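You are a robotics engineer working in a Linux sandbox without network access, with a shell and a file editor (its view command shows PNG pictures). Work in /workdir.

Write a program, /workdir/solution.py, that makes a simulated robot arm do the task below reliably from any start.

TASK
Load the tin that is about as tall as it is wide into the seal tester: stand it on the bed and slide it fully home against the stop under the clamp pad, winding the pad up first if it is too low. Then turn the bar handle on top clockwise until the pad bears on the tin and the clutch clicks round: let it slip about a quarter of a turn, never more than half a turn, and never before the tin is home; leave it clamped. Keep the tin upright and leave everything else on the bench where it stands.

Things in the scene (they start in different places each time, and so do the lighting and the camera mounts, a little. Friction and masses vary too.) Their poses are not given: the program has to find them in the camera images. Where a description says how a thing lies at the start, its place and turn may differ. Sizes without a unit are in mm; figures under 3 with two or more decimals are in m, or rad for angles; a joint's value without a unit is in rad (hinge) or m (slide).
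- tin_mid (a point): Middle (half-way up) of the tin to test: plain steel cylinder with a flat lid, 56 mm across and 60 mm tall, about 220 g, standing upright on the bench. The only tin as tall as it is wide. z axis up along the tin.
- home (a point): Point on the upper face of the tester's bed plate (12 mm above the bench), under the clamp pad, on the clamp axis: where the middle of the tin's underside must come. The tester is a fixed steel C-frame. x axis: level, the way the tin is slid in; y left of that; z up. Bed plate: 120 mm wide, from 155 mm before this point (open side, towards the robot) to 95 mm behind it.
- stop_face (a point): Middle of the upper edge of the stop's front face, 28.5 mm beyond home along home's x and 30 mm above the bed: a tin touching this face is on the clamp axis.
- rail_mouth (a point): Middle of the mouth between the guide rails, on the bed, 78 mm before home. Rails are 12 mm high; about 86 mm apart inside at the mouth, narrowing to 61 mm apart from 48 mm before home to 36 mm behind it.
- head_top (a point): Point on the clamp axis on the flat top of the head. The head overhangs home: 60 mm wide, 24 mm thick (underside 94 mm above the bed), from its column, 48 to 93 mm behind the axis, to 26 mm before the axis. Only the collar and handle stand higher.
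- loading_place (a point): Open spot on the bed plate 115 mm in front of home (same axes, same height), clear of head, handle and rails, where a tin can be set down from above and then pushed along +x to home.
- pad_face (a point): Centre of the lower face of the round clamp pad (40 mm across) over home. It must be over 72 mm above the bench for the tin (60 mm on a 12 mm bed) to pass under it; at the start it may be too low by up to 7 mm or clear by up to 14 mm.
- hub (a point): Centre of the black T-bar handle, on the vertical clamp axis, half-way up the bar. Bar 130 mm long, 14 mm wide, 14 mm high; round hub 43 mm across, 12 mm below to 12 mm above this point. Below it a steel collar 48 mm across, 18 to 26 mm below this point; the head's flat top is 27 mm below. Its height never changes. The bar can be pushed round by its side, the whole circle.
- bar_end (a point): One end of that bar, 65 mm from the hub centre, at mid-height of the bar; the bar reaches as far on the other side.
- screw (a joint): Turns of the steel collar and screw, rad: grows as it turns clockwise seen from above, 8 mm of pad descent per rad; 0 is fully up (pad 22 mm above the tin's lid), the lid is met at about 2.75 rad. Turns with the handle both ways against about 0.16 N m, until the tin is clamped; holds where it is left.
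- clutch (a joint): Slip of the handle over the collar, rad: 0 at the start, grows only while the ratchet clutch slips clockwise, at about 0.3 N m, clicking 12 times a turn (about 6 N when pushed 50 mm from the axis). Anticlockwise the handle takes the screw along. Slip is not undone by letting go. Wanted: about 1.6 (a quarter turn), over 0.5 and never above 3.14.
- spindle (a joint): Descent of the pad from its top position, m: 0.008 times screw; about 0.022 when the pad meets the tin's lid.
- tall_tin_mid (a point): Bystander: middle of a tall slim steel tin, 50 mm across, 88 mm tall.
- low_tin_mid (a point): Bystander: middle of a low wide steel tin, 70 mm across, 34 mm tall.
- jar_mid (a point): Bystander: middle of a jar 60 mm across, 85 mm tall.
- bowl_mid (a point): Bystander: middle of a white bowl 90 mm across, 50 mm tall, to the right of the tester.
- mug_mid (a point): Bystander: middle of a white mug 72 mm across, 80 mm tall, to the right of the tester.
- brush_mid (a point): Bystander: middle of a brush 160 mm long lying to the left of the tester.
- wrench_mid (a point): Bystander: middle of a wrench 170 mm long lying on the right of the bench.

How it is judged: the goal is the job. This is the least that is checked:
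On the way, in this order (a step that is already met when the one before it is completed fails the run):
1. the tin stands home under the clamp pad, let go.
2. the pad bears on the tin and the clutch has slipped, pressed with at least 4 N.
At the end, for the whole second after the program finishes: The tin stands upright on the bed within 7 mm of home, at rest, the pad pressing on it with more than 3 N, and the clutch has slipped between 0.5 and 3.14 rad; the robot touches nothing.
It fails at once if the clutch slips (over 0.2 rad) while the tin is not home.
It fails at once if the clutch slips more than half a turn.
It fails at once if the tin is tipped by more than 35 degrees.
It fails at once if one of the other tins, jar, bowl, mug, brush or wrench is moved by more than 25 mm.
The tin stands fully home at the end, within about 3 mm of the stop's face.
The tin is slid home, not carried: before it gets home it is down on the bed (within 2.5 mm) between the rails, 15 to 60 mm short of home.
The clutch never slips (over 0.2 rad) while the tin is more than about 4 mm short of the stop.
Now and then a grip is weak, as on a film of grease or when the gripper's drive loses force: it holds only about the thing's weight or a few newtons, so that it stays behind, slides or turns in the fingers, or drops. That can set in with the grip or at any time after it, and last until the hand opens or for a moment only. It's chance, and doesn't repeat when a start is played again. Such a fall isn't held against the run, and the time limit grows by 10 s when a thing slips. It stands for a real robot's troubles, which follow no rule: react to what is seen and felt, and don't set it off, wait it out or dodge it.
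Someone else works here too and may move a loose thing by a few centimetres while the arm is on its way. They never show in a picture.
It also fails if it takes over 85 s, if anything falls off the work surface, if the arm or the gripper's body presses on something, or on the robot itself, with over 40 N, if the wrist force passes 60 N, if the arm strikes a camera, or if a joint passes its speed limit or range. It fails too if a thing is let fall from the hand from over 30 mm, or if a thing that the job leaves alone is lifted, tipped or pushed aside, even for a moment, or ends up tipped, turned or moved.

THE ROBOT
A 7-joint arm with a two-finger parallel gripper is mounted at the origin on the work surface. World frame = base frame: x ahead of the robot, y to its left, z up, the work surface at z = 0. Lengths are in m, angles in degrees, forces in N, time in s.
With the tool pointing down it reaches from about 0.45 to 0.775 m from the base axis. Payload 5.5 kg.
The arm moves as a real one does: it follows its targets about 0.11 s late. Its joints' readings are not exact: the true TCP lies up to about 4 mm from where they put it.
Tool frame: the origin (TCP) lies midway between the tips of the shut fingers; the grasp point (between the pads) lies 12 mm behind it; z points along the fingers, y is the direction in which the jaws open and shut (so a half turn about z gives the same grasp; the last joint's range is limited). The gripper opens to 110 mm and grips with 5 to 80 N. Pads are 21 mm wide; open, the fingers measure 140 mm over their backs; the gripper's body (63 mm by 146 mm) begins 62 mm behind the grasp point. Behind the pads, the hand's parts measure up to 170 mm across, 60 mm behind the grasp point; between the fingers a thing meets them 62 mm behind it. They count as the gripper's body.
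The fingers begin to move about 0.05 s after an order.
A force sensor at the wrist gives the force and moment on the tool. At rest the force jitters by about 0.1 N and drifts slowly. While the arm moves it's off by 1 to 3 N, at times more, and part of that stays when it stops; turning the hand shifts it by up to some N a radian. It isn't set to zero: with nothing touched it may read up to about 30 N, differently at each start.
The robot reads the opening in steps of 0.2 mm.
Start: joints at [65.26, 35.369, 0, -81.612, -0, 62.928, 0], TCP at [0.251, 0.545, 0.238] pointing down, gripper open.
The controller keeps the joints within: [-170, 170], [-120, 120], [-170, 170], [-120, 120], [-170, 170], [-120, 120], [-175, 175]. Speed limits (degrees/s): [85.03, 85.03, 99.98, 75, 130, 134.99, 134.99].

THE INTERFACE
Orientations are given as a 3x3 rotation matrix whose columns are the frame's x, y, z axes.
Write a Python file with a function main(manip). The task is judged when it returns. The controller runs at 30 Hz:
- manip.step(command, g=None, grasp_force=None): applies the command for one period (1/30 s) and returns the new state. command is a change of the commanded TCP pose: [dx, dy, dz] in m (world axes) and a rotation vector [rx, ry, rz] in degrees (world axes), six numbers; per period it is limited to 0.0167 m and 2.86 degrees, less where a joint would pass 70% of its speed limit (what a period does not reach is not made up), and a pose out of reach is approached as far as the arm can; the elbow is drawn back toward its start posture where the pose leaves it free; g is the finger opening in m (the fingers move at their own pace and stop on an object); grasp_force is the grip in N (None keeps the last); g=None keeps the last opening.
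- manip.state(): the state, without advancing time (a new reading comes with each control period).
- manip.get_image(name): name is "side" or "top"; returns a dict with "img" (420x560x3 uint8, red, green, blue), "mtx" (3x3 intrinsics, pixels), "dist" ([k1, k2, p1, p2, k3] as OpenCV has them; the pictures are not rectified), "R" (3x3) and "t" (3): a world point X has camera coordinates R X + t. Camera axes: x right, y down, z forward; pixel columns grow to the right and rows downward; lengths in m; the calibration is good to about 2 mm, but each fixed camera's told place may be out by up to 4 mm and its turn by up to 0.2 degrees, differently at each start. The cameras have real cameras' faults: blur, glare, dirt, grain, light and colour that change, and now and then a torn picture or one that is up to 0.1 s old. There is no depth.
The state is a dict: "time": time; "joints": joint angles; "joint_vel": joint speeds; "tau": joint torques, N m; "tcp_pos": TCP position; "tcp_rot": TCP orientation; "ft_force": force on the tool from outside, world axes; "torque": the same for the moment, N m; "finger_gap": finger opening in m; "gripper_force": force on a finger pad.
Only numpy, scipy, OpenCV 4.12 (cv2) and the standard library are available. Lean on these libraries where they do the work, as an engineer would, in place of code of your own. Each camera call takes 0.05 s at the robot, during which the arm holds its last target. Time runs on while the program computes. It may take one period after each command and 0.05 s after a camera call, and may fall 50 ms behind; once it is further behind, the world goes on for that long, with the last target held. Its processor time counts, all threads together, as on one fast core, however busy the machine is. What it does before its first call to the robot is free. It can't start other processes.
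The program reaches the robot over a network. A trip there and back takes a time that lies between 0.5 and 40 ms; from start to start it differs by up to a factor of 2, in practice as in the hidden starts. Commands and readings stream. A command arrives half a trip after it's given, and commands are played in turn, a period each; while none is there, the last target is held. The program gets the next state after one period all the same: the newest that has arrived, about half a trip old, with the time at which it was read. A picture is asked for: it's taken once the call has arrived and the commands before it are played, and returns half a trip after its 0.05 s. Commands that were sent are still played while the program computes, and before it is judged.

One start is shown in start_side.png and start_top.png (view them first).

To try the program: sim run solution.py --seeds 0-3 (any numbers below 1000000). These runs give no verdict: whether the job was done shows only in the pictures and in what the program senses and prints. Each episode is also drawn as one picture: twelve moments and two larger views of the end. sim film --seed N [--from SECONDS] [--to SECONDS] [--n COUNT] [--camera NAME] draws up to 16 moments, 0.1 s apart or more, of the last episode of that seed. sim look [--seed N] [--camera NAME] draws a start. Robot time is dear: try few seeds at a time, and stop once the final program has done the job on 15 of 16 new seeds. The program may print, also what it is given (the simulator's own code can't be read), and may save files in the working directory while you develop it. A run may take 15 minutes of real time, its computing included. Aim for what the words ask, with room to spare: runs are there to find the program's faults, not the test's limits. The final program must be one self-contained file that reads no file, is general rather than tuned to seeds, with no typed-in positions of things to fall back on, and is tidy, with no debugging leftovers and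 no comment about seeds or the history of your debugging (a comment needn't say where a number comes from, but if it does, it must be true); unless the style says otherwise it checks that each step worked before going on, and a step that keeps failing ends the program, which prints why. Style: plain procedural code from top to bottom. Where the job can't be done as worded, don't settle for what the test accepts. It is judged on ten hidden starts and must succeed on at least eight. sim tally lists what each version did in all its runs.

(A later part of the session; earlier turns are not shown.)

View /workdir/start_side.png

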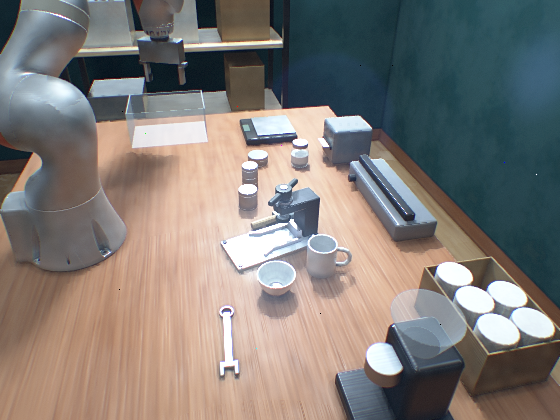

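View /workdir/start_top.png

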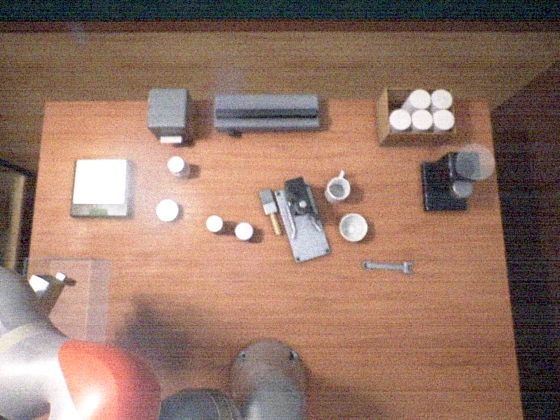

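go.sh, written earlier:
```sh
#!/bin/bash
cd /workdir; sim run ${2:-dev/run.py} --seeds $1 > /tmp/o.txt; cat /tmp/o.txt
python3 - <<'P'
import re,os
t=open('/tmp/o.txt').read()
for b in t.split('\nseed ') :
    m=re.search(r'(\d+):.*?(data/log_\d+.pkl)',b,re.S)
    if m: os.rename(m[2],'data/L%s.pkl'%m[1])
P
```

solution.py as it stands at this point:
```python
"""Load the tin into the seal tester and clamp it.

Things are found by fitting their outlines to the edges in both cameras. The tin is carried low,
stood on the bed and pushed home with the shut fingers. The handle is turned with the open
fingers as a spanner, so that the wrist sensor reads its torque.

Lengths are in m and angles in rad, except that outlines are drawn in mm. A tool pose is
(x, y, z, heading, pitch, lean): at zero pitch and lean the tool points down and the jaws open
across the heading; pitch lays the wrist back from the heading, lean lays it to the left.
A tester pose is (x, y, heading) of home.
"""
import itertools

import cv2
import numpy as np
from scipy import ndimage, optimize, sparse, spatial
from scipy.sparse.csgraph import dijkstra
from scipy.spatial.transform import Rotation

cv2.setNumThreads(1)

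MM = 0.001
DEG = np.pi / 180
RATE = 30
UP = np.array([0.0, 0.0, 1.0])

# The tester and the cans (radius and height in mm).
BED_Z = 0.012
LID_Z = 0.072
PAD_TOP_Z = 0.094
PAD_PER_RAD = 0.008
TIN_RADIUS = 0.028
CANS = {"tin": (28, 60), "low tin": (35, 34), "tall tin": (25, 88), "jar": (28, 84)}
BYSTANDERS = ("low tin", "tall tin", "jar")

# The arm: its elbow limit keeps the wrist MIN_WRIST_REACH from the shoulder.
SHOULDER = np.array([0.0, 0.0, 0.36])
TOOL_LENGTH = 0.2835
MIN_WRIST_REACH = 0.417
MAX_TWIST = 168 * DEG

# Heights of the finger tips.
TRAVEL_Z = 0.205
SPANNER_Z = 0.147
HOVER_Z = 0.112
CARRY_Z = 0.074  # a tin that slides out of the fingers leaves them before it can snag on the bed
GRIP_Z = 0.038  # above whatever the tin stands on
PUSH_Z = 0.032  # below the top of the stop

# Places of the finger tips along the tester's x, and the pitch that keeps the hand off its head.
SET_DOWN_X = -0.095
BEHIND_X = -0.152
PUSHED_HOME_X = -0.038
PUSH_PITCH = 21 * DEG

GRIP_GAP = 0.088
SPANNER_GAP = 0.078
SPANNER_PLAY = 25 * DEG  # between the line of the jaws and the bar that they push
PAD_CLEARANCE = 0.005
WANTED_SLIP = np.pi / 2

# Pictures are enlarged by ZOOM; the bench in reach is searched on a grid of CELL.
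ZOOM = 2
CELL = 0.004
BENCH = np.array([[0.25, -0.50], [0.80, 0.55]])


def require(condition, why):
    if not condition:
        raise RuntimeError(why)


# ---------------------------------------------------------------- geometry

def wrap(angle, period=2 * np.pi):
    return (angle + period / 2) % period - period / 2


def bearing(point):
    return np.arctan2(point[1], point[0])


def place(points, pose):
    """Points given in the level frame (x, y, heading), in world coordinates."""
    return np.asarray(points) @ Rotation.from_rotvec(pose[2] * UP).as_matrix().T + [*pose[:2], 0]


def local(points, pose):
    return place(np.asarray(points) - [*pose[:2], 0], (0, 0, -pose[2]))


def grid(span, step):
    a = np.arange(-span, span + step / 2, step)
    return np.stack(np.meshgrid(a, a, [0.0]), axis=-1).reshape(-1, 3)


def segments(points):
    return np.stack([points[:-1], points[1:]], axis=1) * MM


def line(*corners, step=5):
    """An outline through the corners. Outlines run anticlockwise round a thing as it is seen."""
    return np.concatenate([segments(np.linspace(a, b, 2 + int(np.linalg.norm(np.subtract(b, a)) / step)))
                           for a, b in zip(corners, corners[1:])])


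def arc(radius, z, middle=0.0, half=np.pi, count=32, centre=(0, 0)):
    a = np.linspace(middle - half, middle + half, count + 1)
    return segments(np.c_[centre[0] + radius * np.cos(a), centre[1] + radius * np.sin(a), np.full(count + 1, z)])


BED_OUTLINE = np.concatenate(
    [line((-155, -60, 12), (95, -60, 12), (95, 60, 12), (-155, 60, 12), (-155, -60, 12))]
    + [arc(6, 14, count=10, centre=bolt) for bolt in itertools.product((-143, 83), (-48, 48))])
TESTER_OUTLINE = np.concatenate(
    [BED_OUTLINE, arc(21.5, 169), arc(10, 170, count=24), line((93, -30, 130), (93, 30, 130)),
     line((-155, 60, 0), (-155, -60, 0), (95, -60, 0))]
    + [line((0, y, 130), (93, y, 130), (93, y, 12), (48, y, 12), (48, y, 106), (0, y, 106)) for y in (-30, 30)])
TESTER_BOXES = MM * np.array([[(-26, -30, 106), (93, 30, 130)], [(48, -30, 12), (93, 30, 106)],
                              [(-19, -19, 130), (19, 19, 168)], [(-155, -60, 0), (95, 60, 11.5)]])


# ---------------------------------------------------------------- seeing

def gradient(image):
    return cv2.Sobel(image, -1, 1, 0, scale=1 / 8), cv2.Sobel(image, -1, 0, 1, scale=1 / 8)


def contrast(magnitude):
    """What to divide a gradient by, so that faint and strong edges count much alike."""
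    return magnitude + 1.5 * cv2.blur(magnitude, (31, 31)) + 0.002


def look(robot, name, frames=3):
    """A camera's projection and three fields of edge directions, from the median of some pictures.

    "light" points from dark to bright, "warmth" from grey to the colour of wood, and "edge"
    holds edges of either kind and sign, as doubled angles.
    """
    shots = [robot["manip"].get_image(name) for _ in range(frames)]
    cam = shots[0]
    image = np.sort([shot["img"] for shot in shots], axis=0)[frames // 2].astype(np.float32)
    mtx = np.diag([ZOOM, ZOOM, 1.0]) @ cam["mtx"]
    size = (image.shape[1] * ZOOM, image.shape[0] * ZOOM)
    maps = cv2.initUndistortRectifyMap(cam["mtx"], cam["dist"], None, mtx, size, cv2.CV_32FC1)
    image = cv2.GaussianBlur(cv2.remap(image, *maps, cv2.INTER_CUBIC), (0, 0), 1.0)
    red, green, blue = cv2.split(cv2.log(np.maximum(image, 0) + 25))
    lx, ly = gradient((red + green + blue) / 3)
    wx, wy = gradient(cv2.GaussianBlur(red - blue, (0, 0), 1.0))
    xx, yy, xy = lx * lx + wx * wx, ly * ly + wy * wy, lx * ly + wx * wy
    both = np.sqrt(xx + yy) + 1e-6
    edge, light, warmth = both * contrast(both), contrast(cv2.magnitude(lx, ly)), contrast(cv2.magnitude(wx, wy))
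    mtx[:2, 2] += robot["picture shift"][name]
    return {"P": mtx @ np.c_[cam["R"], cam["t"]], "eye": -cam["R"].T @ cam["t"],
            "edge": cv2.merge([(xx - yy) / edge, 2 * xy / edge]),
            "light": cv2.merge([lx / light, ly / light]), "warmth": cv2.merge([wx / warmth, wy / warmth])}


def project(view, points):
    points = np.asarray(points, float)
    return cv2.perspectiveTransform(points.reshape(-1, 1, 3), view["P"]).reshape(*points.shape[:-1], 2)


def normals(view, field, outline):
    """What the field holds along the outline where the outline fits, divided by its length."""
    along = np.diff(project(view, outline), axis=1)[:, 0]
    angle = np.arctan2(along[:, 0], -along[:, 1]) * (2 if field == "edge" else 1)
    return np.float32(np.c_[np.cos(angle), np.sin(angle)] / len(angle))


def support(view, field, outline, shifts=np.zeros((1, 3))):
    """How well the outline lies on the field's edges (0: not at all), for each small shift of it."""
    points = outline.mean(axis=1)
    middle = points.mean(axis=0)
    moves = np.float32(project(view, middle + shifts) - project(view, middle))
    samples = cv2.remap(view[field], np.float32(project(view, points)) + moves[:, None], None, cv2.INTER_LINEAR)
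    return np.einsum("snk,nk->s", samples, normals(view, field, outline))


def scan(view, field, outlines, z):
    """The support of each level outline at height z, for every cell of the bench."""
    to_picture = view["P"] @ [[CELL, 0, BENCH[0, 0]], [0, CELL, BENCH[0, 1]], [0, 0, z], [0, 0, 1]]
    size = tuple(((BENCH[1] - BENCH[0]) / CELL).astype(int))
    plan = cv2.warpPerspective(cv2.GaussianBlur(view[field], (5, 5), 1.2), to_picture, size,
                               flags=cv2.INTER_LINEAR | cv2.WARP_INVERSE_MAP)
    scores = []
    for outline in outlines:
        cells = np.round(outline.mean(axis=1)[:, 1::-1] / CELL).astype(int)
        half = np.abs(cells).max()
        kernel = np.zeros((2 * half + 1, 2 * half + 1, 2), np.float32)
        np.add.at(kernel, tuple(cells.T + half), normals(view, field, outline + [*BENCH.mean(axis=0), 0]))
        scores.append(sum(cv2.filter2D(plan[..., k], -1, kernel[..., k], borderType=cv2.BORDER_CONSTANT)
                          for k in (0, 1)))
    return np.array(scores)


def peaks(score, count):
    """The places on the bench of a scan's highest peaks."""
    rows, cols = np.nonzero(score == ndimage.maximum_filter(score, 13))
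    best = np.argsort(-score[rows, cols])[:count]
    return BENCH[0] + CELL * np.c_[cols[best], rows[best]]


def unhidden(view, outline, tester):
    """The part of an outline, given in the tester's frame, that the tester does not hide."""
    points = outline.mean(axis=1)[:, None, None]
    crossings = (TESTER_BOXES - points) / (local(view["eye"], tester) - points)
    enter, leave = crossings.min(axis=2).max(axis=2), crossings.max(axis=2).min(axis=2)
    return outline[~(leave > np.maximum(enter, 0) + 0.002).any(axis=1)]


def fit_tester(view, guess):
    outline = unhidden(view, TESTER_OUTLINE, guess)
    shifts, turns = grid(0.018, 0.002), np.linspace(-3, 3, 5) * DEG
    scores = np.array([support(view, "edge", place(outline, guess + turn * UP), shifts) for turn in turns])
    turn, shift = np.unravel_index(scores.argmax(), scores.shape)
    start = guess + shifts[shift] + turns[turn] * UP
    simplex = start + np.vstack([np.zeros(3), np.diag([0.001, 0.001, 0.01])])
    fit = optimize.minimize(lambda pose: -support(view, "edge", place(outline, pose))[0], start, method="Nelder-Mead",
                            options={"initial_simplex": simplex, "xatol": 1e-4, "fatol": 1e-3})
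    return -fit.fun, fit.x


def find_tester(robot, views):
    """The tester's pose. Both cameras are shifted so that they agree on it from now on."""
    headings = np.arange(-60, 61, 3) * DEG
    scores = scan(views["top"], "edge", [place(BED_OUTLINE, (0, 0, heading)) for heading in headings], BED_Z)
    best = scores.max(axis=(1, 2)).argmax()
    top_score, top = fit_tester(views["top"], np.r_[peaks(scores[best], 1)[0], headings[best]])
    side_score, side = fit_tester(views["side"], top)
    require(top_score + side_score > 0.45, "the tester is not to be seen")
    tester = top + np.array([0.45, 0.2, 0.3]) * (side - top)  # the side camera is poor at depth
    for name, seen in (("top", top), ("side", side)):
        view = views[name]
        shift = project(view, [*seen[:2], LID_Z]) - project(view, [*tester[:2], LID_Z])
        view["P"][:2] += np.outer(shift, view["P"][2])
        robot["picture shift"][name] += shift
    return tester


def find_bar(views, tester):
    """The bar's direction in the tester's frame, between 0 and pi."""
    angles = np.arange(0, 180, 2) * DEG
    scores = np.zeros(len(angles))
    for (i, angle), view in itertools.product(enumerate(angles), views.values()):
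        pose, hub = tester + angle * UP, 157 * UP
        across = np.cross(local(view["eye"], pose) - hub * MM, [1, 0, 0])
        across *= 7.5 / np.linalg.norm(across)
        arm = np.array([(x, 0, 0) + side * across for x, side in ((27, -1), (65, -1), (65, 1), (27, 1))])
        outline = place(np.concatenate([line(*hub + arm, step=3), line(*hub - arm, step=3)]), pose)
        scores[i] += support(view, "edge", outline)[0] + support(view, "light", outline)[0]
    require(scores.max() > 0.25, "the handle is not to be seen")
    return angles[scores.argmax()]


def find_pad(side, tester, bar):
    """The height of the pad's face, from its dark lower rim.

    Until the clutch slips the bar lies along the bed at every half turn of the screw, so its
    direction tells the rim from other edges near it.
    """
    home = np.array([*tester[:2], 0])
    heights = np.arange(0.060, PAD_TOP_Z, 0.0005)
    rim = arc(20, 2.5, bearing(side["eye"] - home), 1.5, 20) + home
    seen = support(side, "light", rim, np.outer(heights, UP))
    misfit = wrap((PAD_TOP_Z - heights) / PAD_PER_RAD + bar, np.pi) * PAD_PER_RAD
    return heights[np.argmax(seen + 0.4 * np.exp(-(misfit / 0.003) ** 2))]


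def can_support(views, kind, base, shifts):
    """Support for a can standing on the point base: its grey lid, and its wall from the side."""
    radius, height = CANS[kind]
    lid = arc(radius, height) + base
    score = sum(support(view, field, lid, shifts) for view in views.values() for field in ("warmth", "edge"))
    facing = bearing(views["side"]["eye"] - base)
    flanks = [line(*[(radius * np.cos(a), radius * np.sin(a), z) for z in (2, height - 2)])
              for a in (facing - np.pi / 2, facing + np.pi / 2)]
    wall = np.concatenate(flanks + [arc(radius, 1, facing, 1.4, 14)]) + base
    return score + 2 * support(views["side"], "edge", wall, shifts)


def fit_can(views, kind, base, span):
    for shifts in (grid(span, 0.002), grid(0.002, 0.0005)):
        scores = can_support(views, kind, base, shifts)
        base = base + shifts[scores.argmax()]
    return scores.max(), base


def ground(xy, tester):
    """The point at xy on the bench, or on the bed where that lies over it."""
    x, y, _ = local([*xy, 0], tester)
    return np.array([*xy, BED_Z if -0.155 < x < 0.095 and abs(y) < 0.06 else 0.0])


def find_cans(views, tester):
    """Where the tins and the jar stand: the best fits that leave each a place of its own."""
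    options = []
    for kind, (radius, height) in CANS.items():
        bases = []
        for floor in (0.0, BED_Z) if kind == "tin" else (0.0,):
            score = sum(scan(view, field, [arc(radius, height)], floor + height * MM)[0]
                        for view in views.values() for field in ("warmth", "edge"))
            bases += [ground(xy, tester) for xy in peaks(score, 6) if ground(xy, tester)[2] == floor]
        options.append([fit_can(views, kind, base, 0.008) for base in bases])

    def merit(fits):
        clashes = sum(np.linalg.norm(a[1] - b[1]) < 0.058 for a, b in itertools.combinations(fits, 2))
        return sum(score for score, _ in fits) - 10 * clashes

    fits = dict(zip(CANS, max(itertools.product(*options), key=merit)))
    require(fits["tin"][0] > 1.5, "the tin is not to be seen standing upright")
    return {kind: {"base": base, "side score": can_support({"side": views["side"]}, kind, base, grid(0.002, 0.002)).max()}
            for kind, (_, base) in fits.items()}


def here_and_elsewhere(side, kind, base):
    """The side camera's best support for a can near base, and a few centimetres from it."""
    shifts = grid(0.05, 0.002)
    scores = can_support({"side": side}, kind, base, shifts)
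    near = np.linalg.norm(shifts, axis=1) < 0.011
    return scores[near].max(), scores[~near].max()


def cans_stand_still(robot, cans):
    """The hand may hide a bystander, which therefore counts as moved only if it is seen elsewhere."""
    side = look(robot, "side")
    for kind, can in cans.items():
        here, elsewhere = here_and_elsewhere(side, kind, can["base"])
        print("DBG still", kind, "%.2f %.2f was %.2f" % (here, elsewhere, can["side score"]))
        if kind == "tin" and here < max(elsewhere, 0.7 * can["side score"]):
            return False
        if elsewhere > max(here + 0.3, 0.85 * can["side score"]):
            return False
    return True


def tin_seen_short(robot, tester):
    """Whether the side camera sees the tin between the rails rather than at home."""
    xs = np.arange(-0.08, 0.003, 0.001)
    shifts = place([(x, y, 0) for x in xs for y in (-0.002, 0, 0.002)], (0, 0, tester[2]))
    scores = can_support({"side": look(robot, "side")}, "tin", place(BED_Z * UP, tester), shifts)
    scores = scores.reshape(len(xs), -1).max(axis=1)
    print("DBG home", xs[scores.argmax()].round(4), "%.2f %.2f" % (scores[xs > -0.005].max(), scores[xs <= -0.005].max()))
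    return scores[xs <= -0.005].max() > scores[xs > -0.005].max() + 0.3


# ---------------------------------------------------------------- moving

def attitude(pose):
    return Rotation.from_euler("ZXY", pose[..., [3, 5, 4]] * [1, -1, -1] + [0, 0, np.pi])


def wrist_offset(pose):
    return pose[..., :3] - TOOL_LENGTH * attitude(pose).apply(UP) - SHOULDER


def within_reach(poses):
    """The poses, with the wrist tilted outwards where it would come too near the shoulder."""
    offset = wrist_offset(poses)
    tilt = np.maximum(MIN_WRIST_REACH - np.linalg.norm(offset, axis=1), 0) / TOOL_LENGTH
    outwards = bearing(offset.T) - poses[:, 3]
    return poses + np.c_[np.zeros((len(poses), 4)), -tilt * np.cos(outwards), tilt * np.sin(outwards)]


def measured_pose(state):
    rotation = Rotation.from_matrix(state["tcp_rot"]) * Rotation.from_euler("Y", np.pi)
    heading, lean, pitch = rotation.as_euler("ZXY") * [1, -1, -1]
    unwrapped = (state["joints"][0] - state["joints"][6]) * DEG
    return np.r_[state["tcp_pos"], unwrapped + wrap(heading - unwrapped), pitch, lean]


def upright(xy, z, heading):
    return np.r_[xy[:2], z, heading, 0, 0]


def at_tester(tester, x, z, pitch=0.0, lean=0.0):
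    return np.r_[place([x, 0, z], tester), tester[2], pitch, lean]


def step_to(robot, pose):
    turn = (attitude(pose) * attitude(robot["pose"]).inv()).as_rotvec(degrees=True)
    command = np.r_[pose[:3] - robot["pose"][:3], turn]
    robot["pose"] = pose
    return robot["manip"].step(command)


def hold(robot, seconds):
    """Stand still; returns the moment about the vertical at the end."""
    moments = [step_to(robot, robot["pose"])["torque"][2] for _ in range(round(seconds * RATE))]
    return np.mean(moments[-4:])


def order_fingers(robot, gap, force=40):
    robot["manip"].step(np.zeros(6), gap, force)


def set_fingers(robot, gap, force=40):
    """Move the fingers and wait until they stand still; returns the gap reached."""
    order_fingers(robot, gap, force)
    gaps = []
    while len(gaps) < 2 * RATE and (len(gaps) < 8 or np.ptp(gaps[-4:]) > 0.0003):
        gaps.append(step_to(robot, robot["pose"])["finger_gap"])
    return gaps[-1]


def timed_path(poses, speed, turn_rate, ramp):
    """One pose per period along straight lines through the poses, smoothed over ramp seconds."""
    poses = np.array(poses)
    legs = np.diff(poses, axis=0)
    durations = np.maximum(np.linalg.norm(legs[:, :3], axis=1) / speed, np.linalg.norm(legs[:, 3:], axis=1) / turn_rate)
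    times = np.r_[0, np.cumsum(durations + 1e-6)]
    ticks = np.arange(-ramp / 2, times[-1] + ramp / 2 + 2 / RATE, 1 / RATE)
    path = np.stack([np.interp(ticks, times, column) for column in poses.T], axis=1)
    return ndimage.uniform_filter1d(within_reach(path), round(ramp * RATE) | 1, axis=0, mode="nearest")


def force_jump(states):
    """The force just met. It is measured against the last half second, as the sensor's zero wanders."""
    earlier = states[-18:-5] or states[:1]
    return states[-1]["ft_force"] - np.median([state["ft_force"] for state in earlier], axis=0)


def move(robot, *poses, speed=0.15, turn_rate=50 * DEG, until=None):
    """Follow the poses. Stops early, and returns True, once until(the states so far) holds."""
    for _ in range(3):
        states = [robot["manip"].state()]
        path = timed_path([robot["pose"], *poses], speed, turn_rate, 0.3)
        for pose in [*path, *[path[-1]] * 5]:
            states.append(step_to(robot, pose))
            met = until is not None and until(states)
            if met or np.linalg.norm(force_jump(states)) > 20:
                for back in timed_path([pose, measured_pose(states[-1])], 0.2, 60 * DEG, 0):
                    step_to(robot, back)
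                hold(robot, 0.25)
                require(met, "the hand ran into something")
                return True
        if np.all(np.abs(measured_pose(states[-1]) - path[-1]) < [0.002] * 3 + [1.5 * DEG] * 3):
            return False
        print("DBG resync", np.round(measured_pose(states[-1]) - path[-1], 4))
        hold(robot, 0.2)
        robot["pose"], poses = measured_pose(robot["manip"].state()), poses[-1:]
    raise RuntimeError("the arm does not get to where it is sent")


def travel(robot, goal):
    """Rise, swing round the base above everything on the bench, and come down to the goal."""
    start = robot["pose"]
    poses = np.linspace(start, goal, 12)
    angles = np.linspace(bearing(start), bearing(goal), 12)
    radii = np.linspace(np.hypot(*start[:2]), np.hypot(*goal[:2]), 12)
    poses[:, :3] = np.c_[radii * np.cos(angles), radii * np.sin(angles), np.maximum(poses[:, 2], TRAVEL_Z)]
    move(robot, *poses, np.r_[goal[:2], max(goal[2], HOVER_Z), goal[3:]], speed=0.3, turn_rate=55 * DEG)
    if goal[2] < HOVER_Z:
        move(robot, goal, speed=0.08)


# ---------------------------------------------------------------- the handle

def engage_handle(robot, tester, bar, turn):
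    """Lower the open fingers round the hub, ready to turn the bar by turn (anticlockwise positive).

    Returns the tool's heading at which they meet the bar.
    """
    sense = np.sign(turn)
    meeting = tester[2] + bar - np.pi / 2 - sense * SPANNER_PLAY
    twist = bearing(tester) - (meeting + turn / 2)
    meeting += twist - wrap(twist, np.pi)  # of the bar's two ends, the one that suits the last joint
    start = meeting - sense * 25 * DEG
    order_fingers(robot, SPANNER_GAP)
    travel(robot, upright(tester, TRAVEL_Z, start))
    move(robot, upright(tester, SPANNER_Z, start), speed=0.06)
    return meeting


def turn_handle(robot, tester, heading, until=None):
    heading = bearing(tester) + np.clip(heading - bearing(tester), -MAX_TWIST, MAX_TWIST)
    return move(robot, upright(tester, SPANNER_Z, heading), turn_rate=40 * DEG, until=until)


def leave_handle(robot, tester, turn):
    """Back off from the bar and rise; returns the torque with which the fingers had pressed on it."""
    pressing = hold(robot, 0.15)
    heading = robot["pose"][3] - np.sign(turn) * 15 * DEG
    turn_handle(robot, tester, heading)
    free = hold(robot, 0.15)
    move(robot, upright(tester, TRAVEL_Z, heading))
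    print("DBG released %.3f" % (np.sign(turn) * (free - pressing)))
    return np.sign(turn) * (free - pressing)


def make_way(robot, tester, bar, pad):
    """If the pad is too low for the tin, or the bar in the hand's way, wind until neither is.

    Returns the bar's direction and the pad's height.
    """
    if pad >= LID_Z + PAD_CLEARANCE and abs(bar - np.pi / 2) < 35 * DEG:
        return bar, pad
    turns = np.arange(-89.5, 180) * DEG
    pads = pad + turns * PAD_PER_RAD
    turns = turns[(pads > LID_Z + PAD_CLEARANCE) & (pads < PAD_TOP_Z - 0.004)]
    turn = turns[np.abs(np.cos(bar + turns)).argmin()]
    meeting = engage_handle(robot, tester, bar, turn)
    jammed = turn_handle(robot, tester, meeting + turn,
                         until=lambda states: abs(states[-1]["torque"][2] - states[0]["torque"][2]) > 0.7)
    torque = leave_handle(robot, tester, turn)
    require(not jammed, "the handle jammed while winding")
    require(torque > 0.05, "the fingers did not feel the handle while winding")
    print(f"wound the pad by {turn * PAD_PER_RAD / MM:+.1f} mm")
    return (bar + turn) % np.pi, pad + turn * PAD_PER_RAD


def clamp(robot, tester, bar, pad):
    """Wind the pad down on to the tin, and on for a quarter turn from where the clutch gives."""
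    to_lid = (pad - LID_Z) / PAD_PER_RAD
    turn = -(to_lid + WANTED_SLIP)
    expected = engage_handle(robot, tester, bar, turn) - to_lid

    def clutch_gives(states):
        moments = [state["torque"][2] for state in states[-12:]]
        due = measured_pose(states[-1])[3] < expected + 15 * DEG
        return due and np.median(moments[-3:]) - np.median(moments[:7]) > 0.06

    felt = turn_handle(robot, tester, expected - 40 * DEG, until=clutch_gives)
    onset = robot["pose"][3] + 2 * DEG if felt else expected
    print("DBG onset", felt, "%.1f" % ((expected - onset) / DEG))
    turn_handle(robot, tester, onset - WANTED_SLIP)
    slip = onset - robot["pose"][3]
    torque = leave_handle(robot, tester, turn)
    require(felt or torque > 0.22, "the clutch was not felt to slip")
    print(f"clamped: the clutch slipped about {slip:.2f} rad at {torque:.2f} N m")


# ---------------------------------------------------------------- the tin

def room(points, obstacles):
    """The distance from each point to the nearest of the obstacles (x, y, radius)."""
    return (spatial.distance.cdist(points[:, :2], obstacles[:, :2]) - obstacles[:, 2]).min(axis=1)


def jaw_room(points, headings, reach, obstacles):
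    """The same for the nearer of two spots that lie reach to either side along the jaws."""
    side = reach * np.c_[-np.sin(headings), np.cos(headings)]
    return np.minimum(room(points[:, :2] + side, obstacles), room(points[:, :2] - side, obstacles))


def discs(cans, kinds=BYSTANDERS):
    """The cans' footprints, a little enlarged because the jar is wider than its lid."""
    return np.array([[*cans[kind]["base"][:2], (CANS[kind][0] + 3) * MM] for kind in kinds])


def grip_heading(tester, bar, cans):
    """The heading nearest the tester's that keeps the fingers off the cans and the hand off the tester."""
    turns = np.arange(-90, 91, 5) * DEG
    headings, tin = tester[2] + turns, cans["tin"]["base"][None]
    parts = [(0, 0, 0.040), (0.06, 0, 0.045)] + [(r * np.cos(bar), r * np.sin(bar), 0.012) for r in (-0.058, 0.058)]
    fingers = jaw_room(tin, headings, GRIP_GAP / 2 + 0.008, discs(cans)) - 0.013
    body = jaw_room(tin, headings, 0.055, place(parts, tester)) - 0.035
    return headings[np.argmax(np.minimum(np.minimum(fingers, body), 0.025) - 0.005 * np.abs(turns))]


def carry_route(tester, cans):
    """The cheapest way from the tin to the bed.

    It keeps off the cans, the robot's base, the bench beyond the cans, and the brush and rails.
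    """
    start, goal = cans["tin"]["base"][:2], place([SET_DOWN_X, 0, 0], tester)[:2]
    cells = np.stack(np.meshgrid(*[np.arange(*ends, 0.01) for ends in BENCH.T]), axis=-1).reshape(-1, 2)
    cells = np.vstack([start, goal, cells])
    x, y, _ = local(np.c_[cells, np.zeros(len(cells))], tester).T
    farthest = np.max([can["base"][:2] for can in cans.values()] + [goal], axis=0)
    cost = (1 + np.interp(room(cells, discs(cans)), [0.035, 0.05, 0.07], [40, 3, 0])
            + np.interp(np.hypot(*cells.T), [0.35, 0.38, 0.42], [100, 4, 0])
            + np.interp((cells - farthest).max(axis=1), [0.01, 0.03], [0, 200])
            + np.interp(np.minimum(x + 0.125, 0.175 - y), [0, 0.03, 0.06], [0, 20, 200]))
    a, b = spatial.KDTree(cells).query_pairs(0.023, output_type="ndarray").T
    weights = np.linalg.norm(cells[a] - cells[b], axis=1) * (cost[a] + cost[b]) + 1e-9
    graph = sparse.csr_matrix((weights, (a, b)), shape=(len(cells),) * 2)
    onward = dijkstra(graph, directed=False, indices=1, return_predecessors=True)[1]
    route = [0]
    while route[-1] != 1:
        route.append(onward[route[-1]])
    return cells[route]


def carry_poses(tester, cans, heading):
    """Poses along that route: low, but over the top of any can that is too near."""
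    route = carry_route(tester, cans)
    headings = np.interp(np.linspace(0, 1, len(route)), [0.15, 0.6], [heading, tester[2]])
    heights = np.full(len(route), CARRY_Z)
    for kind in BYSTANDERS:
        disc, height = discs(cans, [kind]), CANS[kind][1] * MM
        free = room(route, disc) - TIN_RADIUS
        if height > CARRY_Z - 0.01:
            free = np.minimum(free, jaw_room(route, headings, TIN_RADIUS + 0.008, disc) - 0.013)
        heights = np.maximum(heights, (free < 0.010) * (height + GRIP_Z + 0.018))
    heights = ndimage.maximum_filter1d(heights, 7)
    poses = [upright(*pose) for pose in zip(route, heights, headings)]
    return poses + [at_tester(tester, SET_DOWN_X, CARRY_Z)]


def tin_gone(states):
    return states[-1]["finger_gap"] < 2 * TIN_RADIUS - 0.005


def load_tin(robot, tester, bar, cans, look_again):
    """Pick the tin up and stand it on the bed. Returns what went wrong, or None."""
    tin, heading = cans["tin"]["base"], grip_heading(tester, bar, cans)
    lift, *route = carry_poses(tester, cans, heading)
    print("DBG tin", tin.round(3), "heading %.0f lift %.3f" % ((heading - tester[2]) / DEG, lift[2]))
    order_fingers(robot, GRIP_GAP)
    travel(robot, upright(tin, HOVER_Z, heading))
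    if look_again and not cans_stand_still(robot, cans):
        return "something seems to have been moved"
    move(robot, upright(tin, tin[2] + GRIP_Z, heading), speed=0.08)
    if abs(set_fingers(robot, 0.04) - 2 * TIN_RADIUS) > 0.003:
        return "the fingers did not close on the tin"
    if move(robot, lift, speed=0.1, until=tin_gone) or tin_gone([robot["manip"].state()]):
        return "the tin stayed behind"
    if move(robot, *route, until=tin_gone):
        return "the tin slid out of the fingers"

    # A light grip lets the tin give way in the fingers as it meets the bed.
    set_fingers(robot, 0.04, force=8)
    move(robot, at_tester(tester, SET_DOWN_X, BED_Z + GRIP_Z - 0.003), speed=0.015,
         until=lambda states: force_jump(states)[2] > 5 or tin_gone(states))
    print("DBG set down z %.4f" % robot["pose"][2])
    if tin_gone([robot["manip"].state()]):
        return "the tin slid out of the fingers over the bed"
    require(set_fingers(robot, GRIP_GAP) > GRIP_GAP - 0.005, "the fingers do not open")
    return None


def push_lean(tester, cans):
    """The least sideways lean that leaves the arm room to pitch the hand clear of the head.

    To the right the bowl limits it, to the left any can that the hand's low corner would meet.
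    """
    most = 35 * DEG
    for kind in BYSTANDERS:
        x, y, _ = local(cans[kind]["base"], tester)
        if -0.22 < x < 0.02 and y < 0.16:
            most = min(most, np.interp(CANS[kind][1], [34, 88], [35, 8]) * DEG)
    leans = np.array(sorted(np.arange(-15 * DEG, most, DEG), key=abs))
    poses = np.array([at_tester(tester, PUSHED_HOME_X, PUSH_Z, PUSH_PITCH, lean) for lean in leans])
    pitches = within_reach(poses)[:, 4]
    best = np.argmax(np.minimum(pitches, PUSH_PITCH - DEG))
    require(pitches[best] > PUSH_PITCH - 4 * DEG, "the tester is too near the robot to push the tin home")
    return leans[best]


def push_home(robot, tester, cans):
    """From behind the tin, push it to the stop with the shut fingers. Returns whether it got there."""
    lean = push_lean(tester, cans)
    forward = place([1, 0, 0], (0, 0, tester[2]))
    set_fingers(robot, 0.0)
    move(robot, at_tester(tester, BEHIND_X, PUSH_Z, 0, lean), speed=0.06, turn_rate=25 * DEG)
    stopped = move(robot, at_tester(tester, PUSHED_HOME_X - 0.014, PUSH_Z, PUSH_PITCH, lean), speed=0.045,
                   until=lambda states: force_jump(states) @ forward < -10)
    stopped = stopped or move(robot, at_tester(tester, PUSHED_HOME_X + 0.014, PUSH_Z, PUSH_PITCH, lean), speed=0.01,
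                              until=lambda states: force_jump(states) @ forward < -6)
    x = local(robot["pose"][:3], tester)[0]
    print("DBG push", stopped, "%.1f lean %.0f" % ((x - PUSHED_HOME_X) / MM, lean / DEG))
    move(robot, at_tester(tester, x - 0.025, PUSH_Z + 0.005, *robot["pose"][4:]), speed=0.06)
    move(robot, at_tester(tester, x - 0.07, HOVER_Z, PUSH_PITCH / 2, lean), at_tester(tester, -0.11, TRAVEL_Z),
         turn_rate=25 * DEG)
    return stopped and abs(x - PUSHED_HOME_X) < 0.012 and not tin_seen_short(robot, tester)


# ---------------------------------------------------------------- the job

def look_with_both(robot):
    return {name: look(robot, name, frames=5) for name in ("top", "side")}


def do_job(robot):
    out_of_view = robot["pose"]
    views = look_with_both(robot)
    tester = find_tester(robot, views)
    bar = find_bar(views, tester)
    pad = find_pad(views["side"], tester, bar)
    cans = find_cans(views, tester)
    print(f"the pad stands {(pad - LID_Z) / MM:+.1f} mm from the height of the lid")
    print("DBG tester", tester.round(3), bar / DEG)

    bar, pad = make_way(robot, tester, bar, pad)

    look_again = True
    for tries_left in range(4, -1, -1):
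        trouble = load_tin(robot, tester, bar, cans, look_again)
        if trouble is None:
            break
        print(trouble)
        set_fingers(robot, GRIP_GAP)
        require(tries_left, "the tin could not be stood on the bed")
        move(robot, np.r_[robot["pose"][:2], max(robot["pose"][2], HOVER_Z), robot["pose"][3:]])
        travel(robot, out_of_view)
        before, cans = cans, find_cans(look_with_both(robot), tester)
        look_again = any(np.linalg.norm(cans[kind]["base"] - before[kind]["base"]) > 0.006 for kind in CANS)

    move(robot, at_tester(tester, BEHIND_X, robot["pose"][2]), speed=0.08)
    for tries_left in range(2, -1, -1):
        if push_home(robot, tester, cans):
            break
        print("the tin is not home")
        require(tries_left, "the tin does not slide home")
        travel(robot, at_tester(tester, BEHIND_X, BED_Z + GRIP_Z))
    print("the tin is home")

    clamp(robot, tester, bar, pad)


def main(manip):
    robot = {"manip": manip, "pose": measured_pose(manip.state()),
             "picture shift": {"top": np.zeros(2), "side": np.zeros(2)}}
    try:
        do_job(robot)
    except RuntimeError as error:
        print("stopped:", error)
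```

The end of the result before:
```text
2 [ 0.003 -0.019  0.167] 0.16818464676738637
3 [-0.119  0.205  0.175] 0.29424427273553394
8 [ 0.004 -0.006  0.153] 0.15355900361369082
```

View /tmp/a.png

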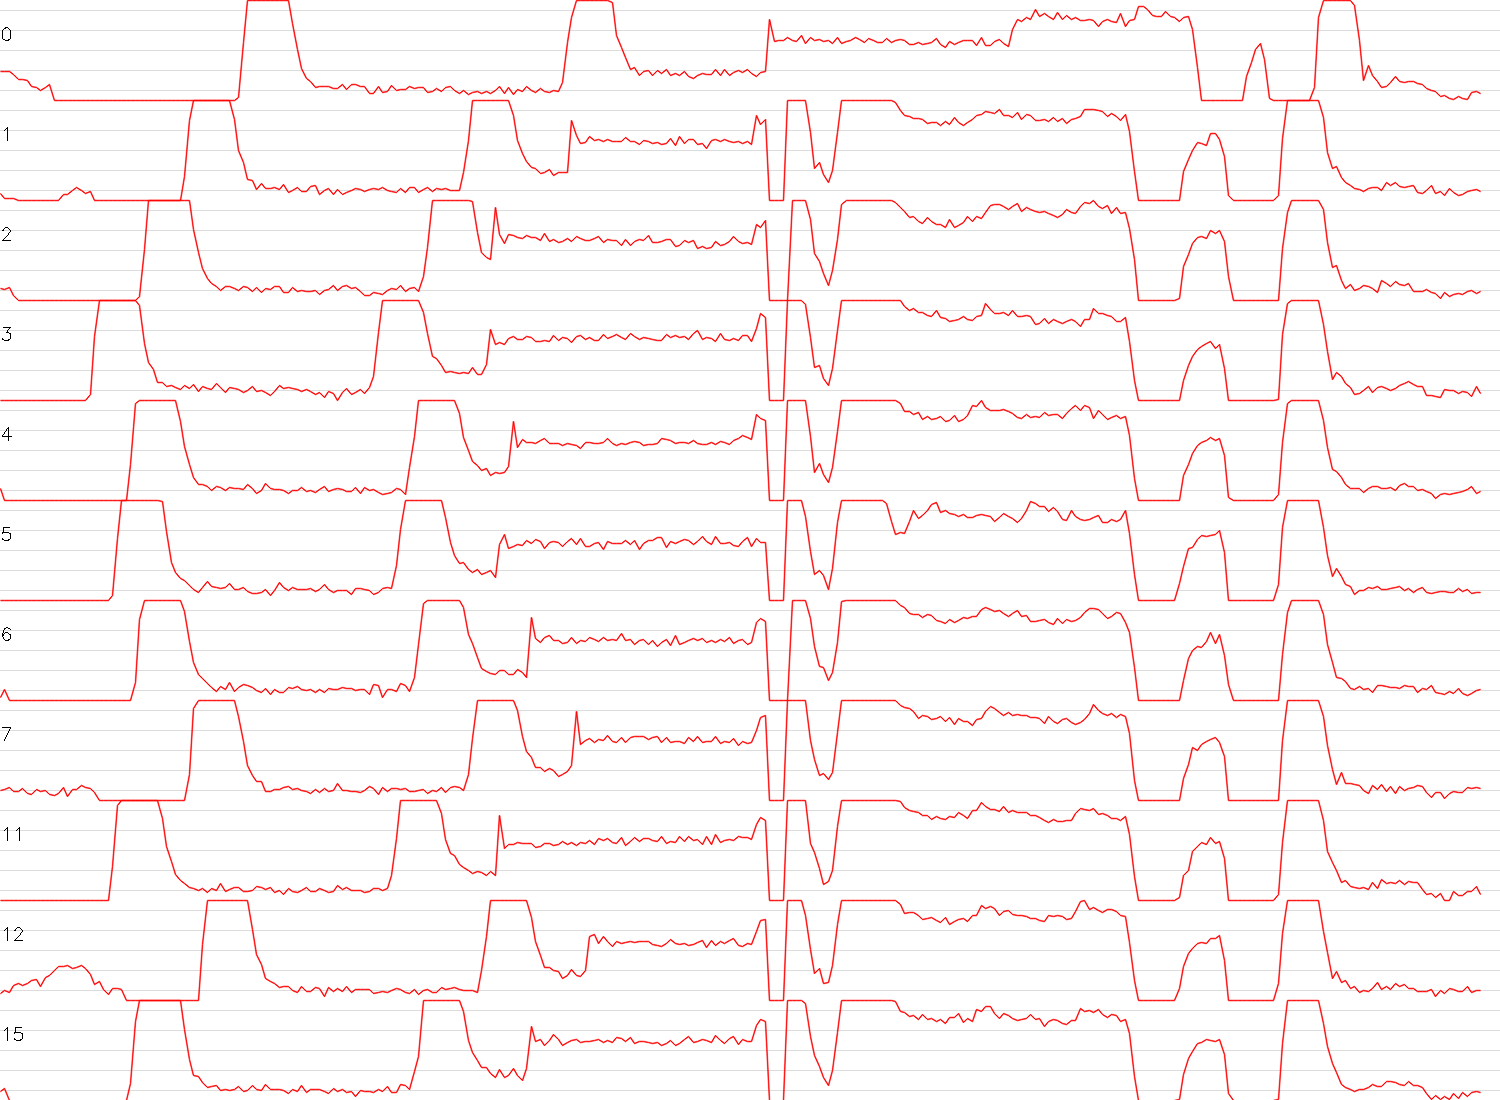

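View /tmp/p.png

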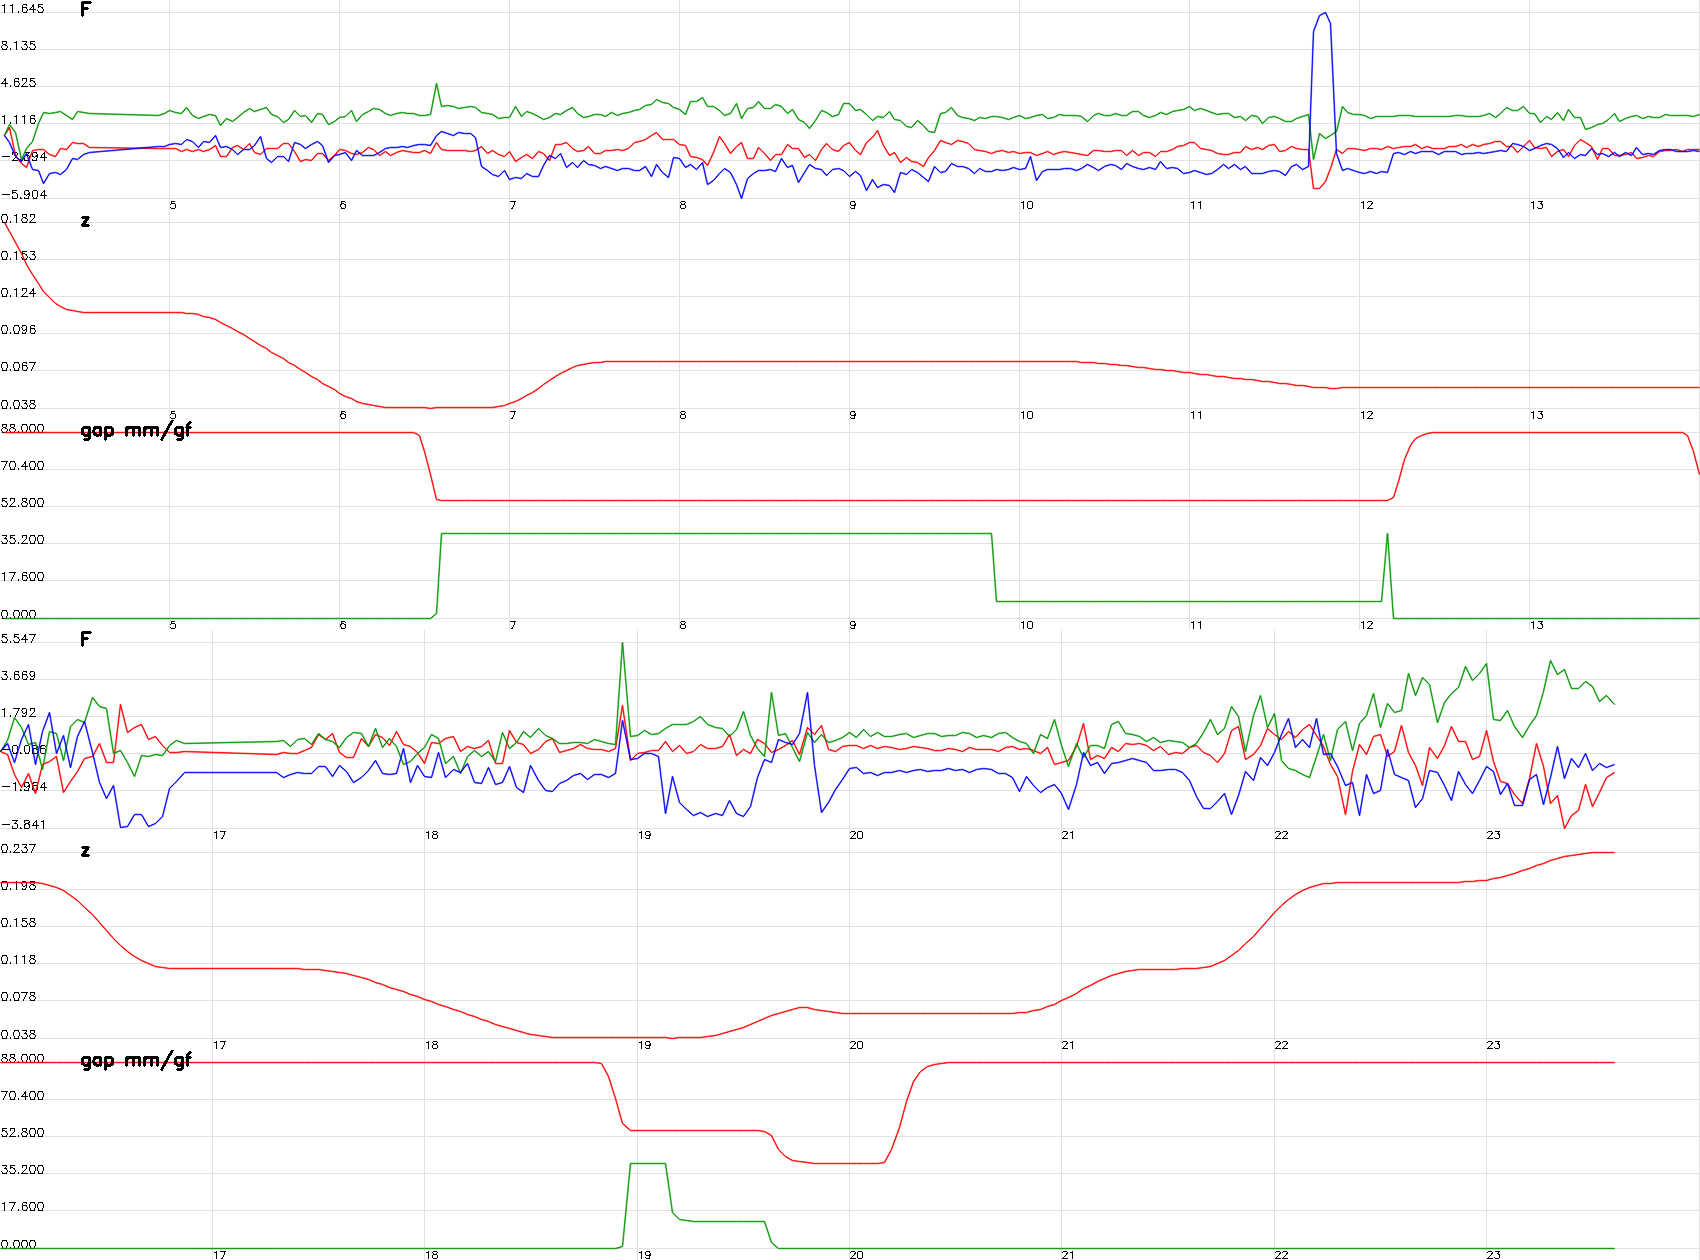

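```bash
cd /workdir; python3 - <<'E'
s=open('solution.py').read()
def rep(a,b,n=1):
    global s
    assert s.count(a)>=1,a
    s=s.replace(a,b)
def cut(a,b,new):
    global s
    i=s.index(a); j=s.index(b,i); s=s[:i]+new+s[j:]
rep('''stood on the bed and pushed home with the shut fingers. The handle is turned with the open
fingers as a spanner, so that the wrist sensor reads its torque.''','''stood on the bed and pushed home, cradled between the finger tips. The handle is turned with the
open fingers as a spanner, so that the arm's last joint feels when the clutch gives.''')
rep('PUSHED_HOME_X = -0.038\nPUSH_PITCH = 21 * DEG','PUSHED_HOME_X = -0.0345\nPUSH_PITCH = 22 * DEG')
rep('GRIP_GAP = 0.088\n','GRIP_GAP = 0.094\nRELEASE_GAP = 0.072\nCRADLE_GAP = 0.024\n')
cut('    return {kind: {"base": base','def tin_seen_short','''    return {kind: {"base": base, "from the side": fit_can({"side": views["side"]}, kind, base, 0.004)}
            for kind, (_, base) in fits.items()}


def cans_stand_still(robot, cans):
    """Whether the side camera still sees the cans where it saw them.

    The hand may hide a bystander, which therefore counts as moved only if it is seen elsewhere.
    """
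    views, shifts = {"side": look(robot, "side")}, grid(0.05, 0.002)
    near = np.linalg.norm(shifts, axis=1) < 0.007
    for kind, can in cans.items():
        before, base = can["from the side"]
        scores = can_support(views, kind, base, shifts)
        here, elsewhere = scores[near].max(), scores[~near].max()
        print("DBG still", kind, "%.2f %.2f was %.2f" % (here, elsewhere, before))
        if kind == "tin" and here < max(elsewhere, 0.75 * before):
            return False
        if elsewhere > max(here + 0.3, 0.85 * before):
            return False
    return True


''')
rep('''def at_tester(tester, x, z, pitch=0.0, lean=0.0):
    return np.r_[place([x, 0, z], tester), tester[2], pitch, lean]''','''def at_tester(tester, x, z, y=0.0, pitch=0.0, lean=0.0):
    return np.r_[place([x, y, z], tester), tester[2], pitch, lean]''')
cut('def hold(','def order_fingers','''def hold(robot, seconds):
    return [step_to(robot, robot["pose"]) for _ in range(round(seconds * RATE))]


''')
cut('def force_jump','def move(','''def jump(states, reading="ft_force"):
    """The change in a wrist reading against the last half second; the sensor's zero wanders."""
    return states[-1][reading] - np.median([state[reading] for state in states[-18:-5] or states[:1]], axis=0)


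''')
rep('force_jump(','jump(')
rep('"""Follow the poses. Stops early, and returns True, once until(the states so far) holds."""','"""Follow the poses. If until(the states so far) comes to hold, stop there and return those states."""')
rep('''"the hand ran into something")
                return True''','''"the hand ran into something")
                return states''')
rep('''[1.5 * DEG] * 3):
            return False''','''[1.5 * DEG] * 3):
            return None''')
cut('def leave_handle','def make_way','''def handle_torque(states):
    """The last joint's torque, clockwise from above. Unlike the wrist sensor's, its zero stays put."""
    return np.median([state["tau"][6] for state in states])


def leave_handle(robot, tester, turn):
    """Back off from the bar and rise; returns the torque with which the fingers had pressed on it."""
    pressing = handle_torque(hold(robot, 0.25)[2:])
    heading = robot["pose"][3] - np.sign(turn) * 15 * DEG
    turn_handle(robot, tester, heading)
    free = handle_torque(hold(robot, 0.25)[2:])
    move(robot, upright(tester, TRAVEL_Z, heading))
    print("DBG released %.3f" % (np.sign(turn) * (free - pressing)))
    return np.sign(turn) * (free - pressing)


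''')
rep('abs(bar - np.pi / 2) < 35 * DEG','abs(bar - np.pi / 2) < 33 * DEG')
rep('''meeting + turn,
                         until=lambda states: abs(states[-1]["torque"][2] - states[0]["torque"][2]) > 0.7)''','''meeting + turn, until=lambda states: abs(jump(states, "torque")[2]) > 0.7)''')
rep('''        moments = [state["torque"][2] for state in states[-12:]]
        due = measured_pose(states[-1])[3] < expected + 15 * DEG
        return due and np.median(moments[-3:]) - np.median(moments[:7]) > 0.06''','''        due = measured_pose(states[-1])[3] < expected + 15 * DEG
        return due and handle_torque(states[-3:]) - handle_torque(states[-15:-5]) > 0.06''')
rep('print("DBG onset", felt,','print("DBG onset", bool(felt),')
rep('torque > 0.22','torque > 0.21')
cut('    if abs(set_fingers(robot, 0.04) - 2','def push_lean','''    if abs(set_fingers(robot, 0.04) - 2 * TIN_RADIUS) > 0.003:
        set_fingers(robot, GRIP_GAP)
        return "the fingers did not close on the tin"
    move(robot, lift, speed=0.1)
    if tin_gone(hold(robot, 0.1)):
        return "the tin stayed behind"
    if move(robot, *route, until=tin_gone):
        return "the tin slid out of the fingers"

    # A light grip lets the tin give way in the fingers as it meets the bed.
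    order_fingers(robot, 0.04, force=8)
    if not tin_gone(hold(robot, 0.2)):
        move(robot, at_tester(tester, SET_DOWN_X, BED_Z + GRIP_Z - 0.003), speed=0.014,
             until=lambda states: jump(states)[2] > 5 or tin_gone(states))
    print("DBG set down z %.4f" % robot["pose"][2])
    if tin_gone(hold(robot, 0.1)):
        return "the tin slid out of the fingers over the bed"
    require(set_fingers(robot, RELEASE_GAP) > RELEASE_GAP - 0.005, "the fingers do not open")
    return None


def pusher(tester, x, y, lean):
    """The pose with the finger tips at (x, y) on the bed: pitched back more as they near the head."""
    pitch = np.interp(x, [BEHIND_X, PUSHED_HOME_X - 0.014], [0, PUSH_PITCH])
    return at_tester(tester, x, PUSH_Z + 0.02 * abs(np.sin(lean)), y, pitch, lean)


''')
rep('np.array([at_tester(tester, PUSHED_HOME_X, PUSH_Z, PUSH_PITCH, lean) for lean in leans])','np.array([pusher(tester, PUSHED_HOME_X, 0, lean) for lean in leans])')
rep('np.minimum(pitches, PUSH_PITCH - DEG))','np.minimum(pitches, PUSH_PITCH - 1.5 * DEG))')
rep('PUSH_PITCH - 4 * DEG','PUSH_PITCH - 3.5 * DEG')
cut('def push_home','# ---------------------------------------------------------------- the job','''def push_home(robot, tester, cans):
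    """From behind the tin, push it to the stop and withdraw. Returns whether it got there."""
    def resistance(states):
        return local(jump(states), (0, 0, tester[2]))[:2]

    lean, y = push_lean(tester, cans), 0.0
    set_fingers(robot, CRADLE_GAP)
    move(robot, pusher(tester, BEHIND_X, y, lean), speed=0.06, turn_rate=25 * DEG)

    # The tin wedges if it meets a rail off centre: step aside, the way the rail pushes.
    at_stop = None
    for _ in range(6):
        wedged = move(robot, pusher(tester, PUSHED_HOME_X - 0.014, y, lean), speed=0.024,
                      until=lambda states: np.linalg.norm(resistance(states)) > 5)
        if not wedged:
            at_stop = move(robot, pusher(tester, PUSHED_HOME_X + 0.014, y, lean), speed=0.01,
                           until=lambda states: resistance(states)[0] < -6)
            break
        y += 0.003 * np.sign(resistance(wedged)[1])
        print("DBG wedged", resistance(wedged).round(1), local(robot["pose"][:3], tester).round(4))
        move(robot, pusher(tester, local(robot["pose"][:3], tester)[0] - 0.001, y, lean), speed=0.02)

    x = local(robot["pose"][:3], tester)[0]
    print("DBG push", bool(at_stop), "%.1f lean %.0f" % ((x - PUSHED_HOME_X) / MM, lean / DEG))
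    back = pusher(tester, x - 0.025, y, lean)
    move(robot, back, speed=0.06)
    move(robot, at_tester(tester, x - 0.07, HOVER_Z, y, back[4] / 2, lean), at_tester(tester, -0.11, TRAVEL_Z),
         turn_rate=25 * DEG)
    return bool(at_stop) and abs(x - PUSHED_HOME_X) < 0.012 and not tin_seen_short(robot, tester)


''')
rep('''        set_fingers(robot, GRIP_GAP)
        require(tries_left, "the tin could not be stood on the bed")
        move(robot, np.r_[robot["pose"][:2], max(robot["pose"][2], HOVER_Z), robot["pose"][3:]])
''','''        set_fingers(robot, max(RELEASE_GAP, robot["manip"].state()["finger_gap"]))
        move(robot, np.r_[robot["pose"][:2], max(robot["pose"][2], HOVER_Z), robot["pose"][3:]])
        require(tries_left, "the tin could not be stood on the bed")
''')
open('solution.py','w').write(s)
E
cat > dev/run_off.py <<'E'
# fault injection: the robot's true place is off sideways at the tester
import sys; sys.path.insert(0,'/workdir'); sys.path.insert(0,'/workdir/dev')
import solution, run
at=solution.at_tester
solution.at_tester=lambda t,x,z,y=0.,pitch=0.,lean=0.: at(t,x,z,y+OFF,pitch,lean)
OFF=0.008
main=run.main
E
F="grep -v -e still.[ljt][oa] -e data/log -e drawn"; dev/go.sh 8 | $F;  dev/go.sh 11 dev/run_off.py | $F
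```

```text
seed 8: ran (60.26 s, 1.32 s of it while the program computed)
  peaks (forces smoothed over 0.04 s; joint_speed as a share of its limit): {'wrist_N': 12.63, 'joint_speed': 0.36}; upsets: ['tin was moved 16 mm at 14.6 s']
  printed:
    the pad stands -3.5 mm from the height of the lid
    DBG tester [ 0.582 -0.039  0.196] 176.0
    DBG released 0.189
    wound the pad by +13.2 mm
    DBG tin [0.461 0.317 0.   ] heading 0 lift 0.074
    DBG still tin 1.18 1.99 was 2.15
    something seems to have been moved
    DBG tin [0.47 0.33 0.  ] heading 0 lift 0.074
    DBG still tin 2.10 1.64 was 2.15
    DBG set down z 0.0498
    DBG wedged [-6.3  3.2] [-0.0942  0.0002  0.0318]
    DBG wedged [-4.3  3.6] [-0.0863  0.0032  0.0318]
    DBG push True 4.0 lean -0
    DBG home 0.002 0.76 0.27
    the tin is home
    DBG onset True -7.5
    DBG released 0.229
    clamped: the clutch slipped about 1.57 rad at 0.23 N m
1 run
seed 11: ran (43.49 s, 0.76 s of it while the program computed)
  peaks (forces smoothed over 0.04 s; joint_speed as a share of its limit): {'wrist_N': 12.63, 'joint_speed': 0.43}
  printed:
    the pad stands +10.5 mm from the height of the lid
    DBG tester [ 0.499 -0.191 -0.333] 98.0
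    DBG tin [0.56 0.22 0.  ] heading 0 lift 0.074
    DBG still tin 2.10 1.48 was 2.15
    DBG set down z 0.0495
    DBG wedged [-4.5 -2.4] [-0.1     0.0078  0.0395]
    DBG wedged [-4.8 -1.8] [-0.0945  0.0048  0.0395]
    DBG push True 1.6 lean 22
    DBG home 0.0 0.68 0.15
    the tin is home
    DBG onset True -1.6
    DBG released 0.240
    clamped: the clutch slipped about 1.57 rad at 0.24 N m
1 run
```

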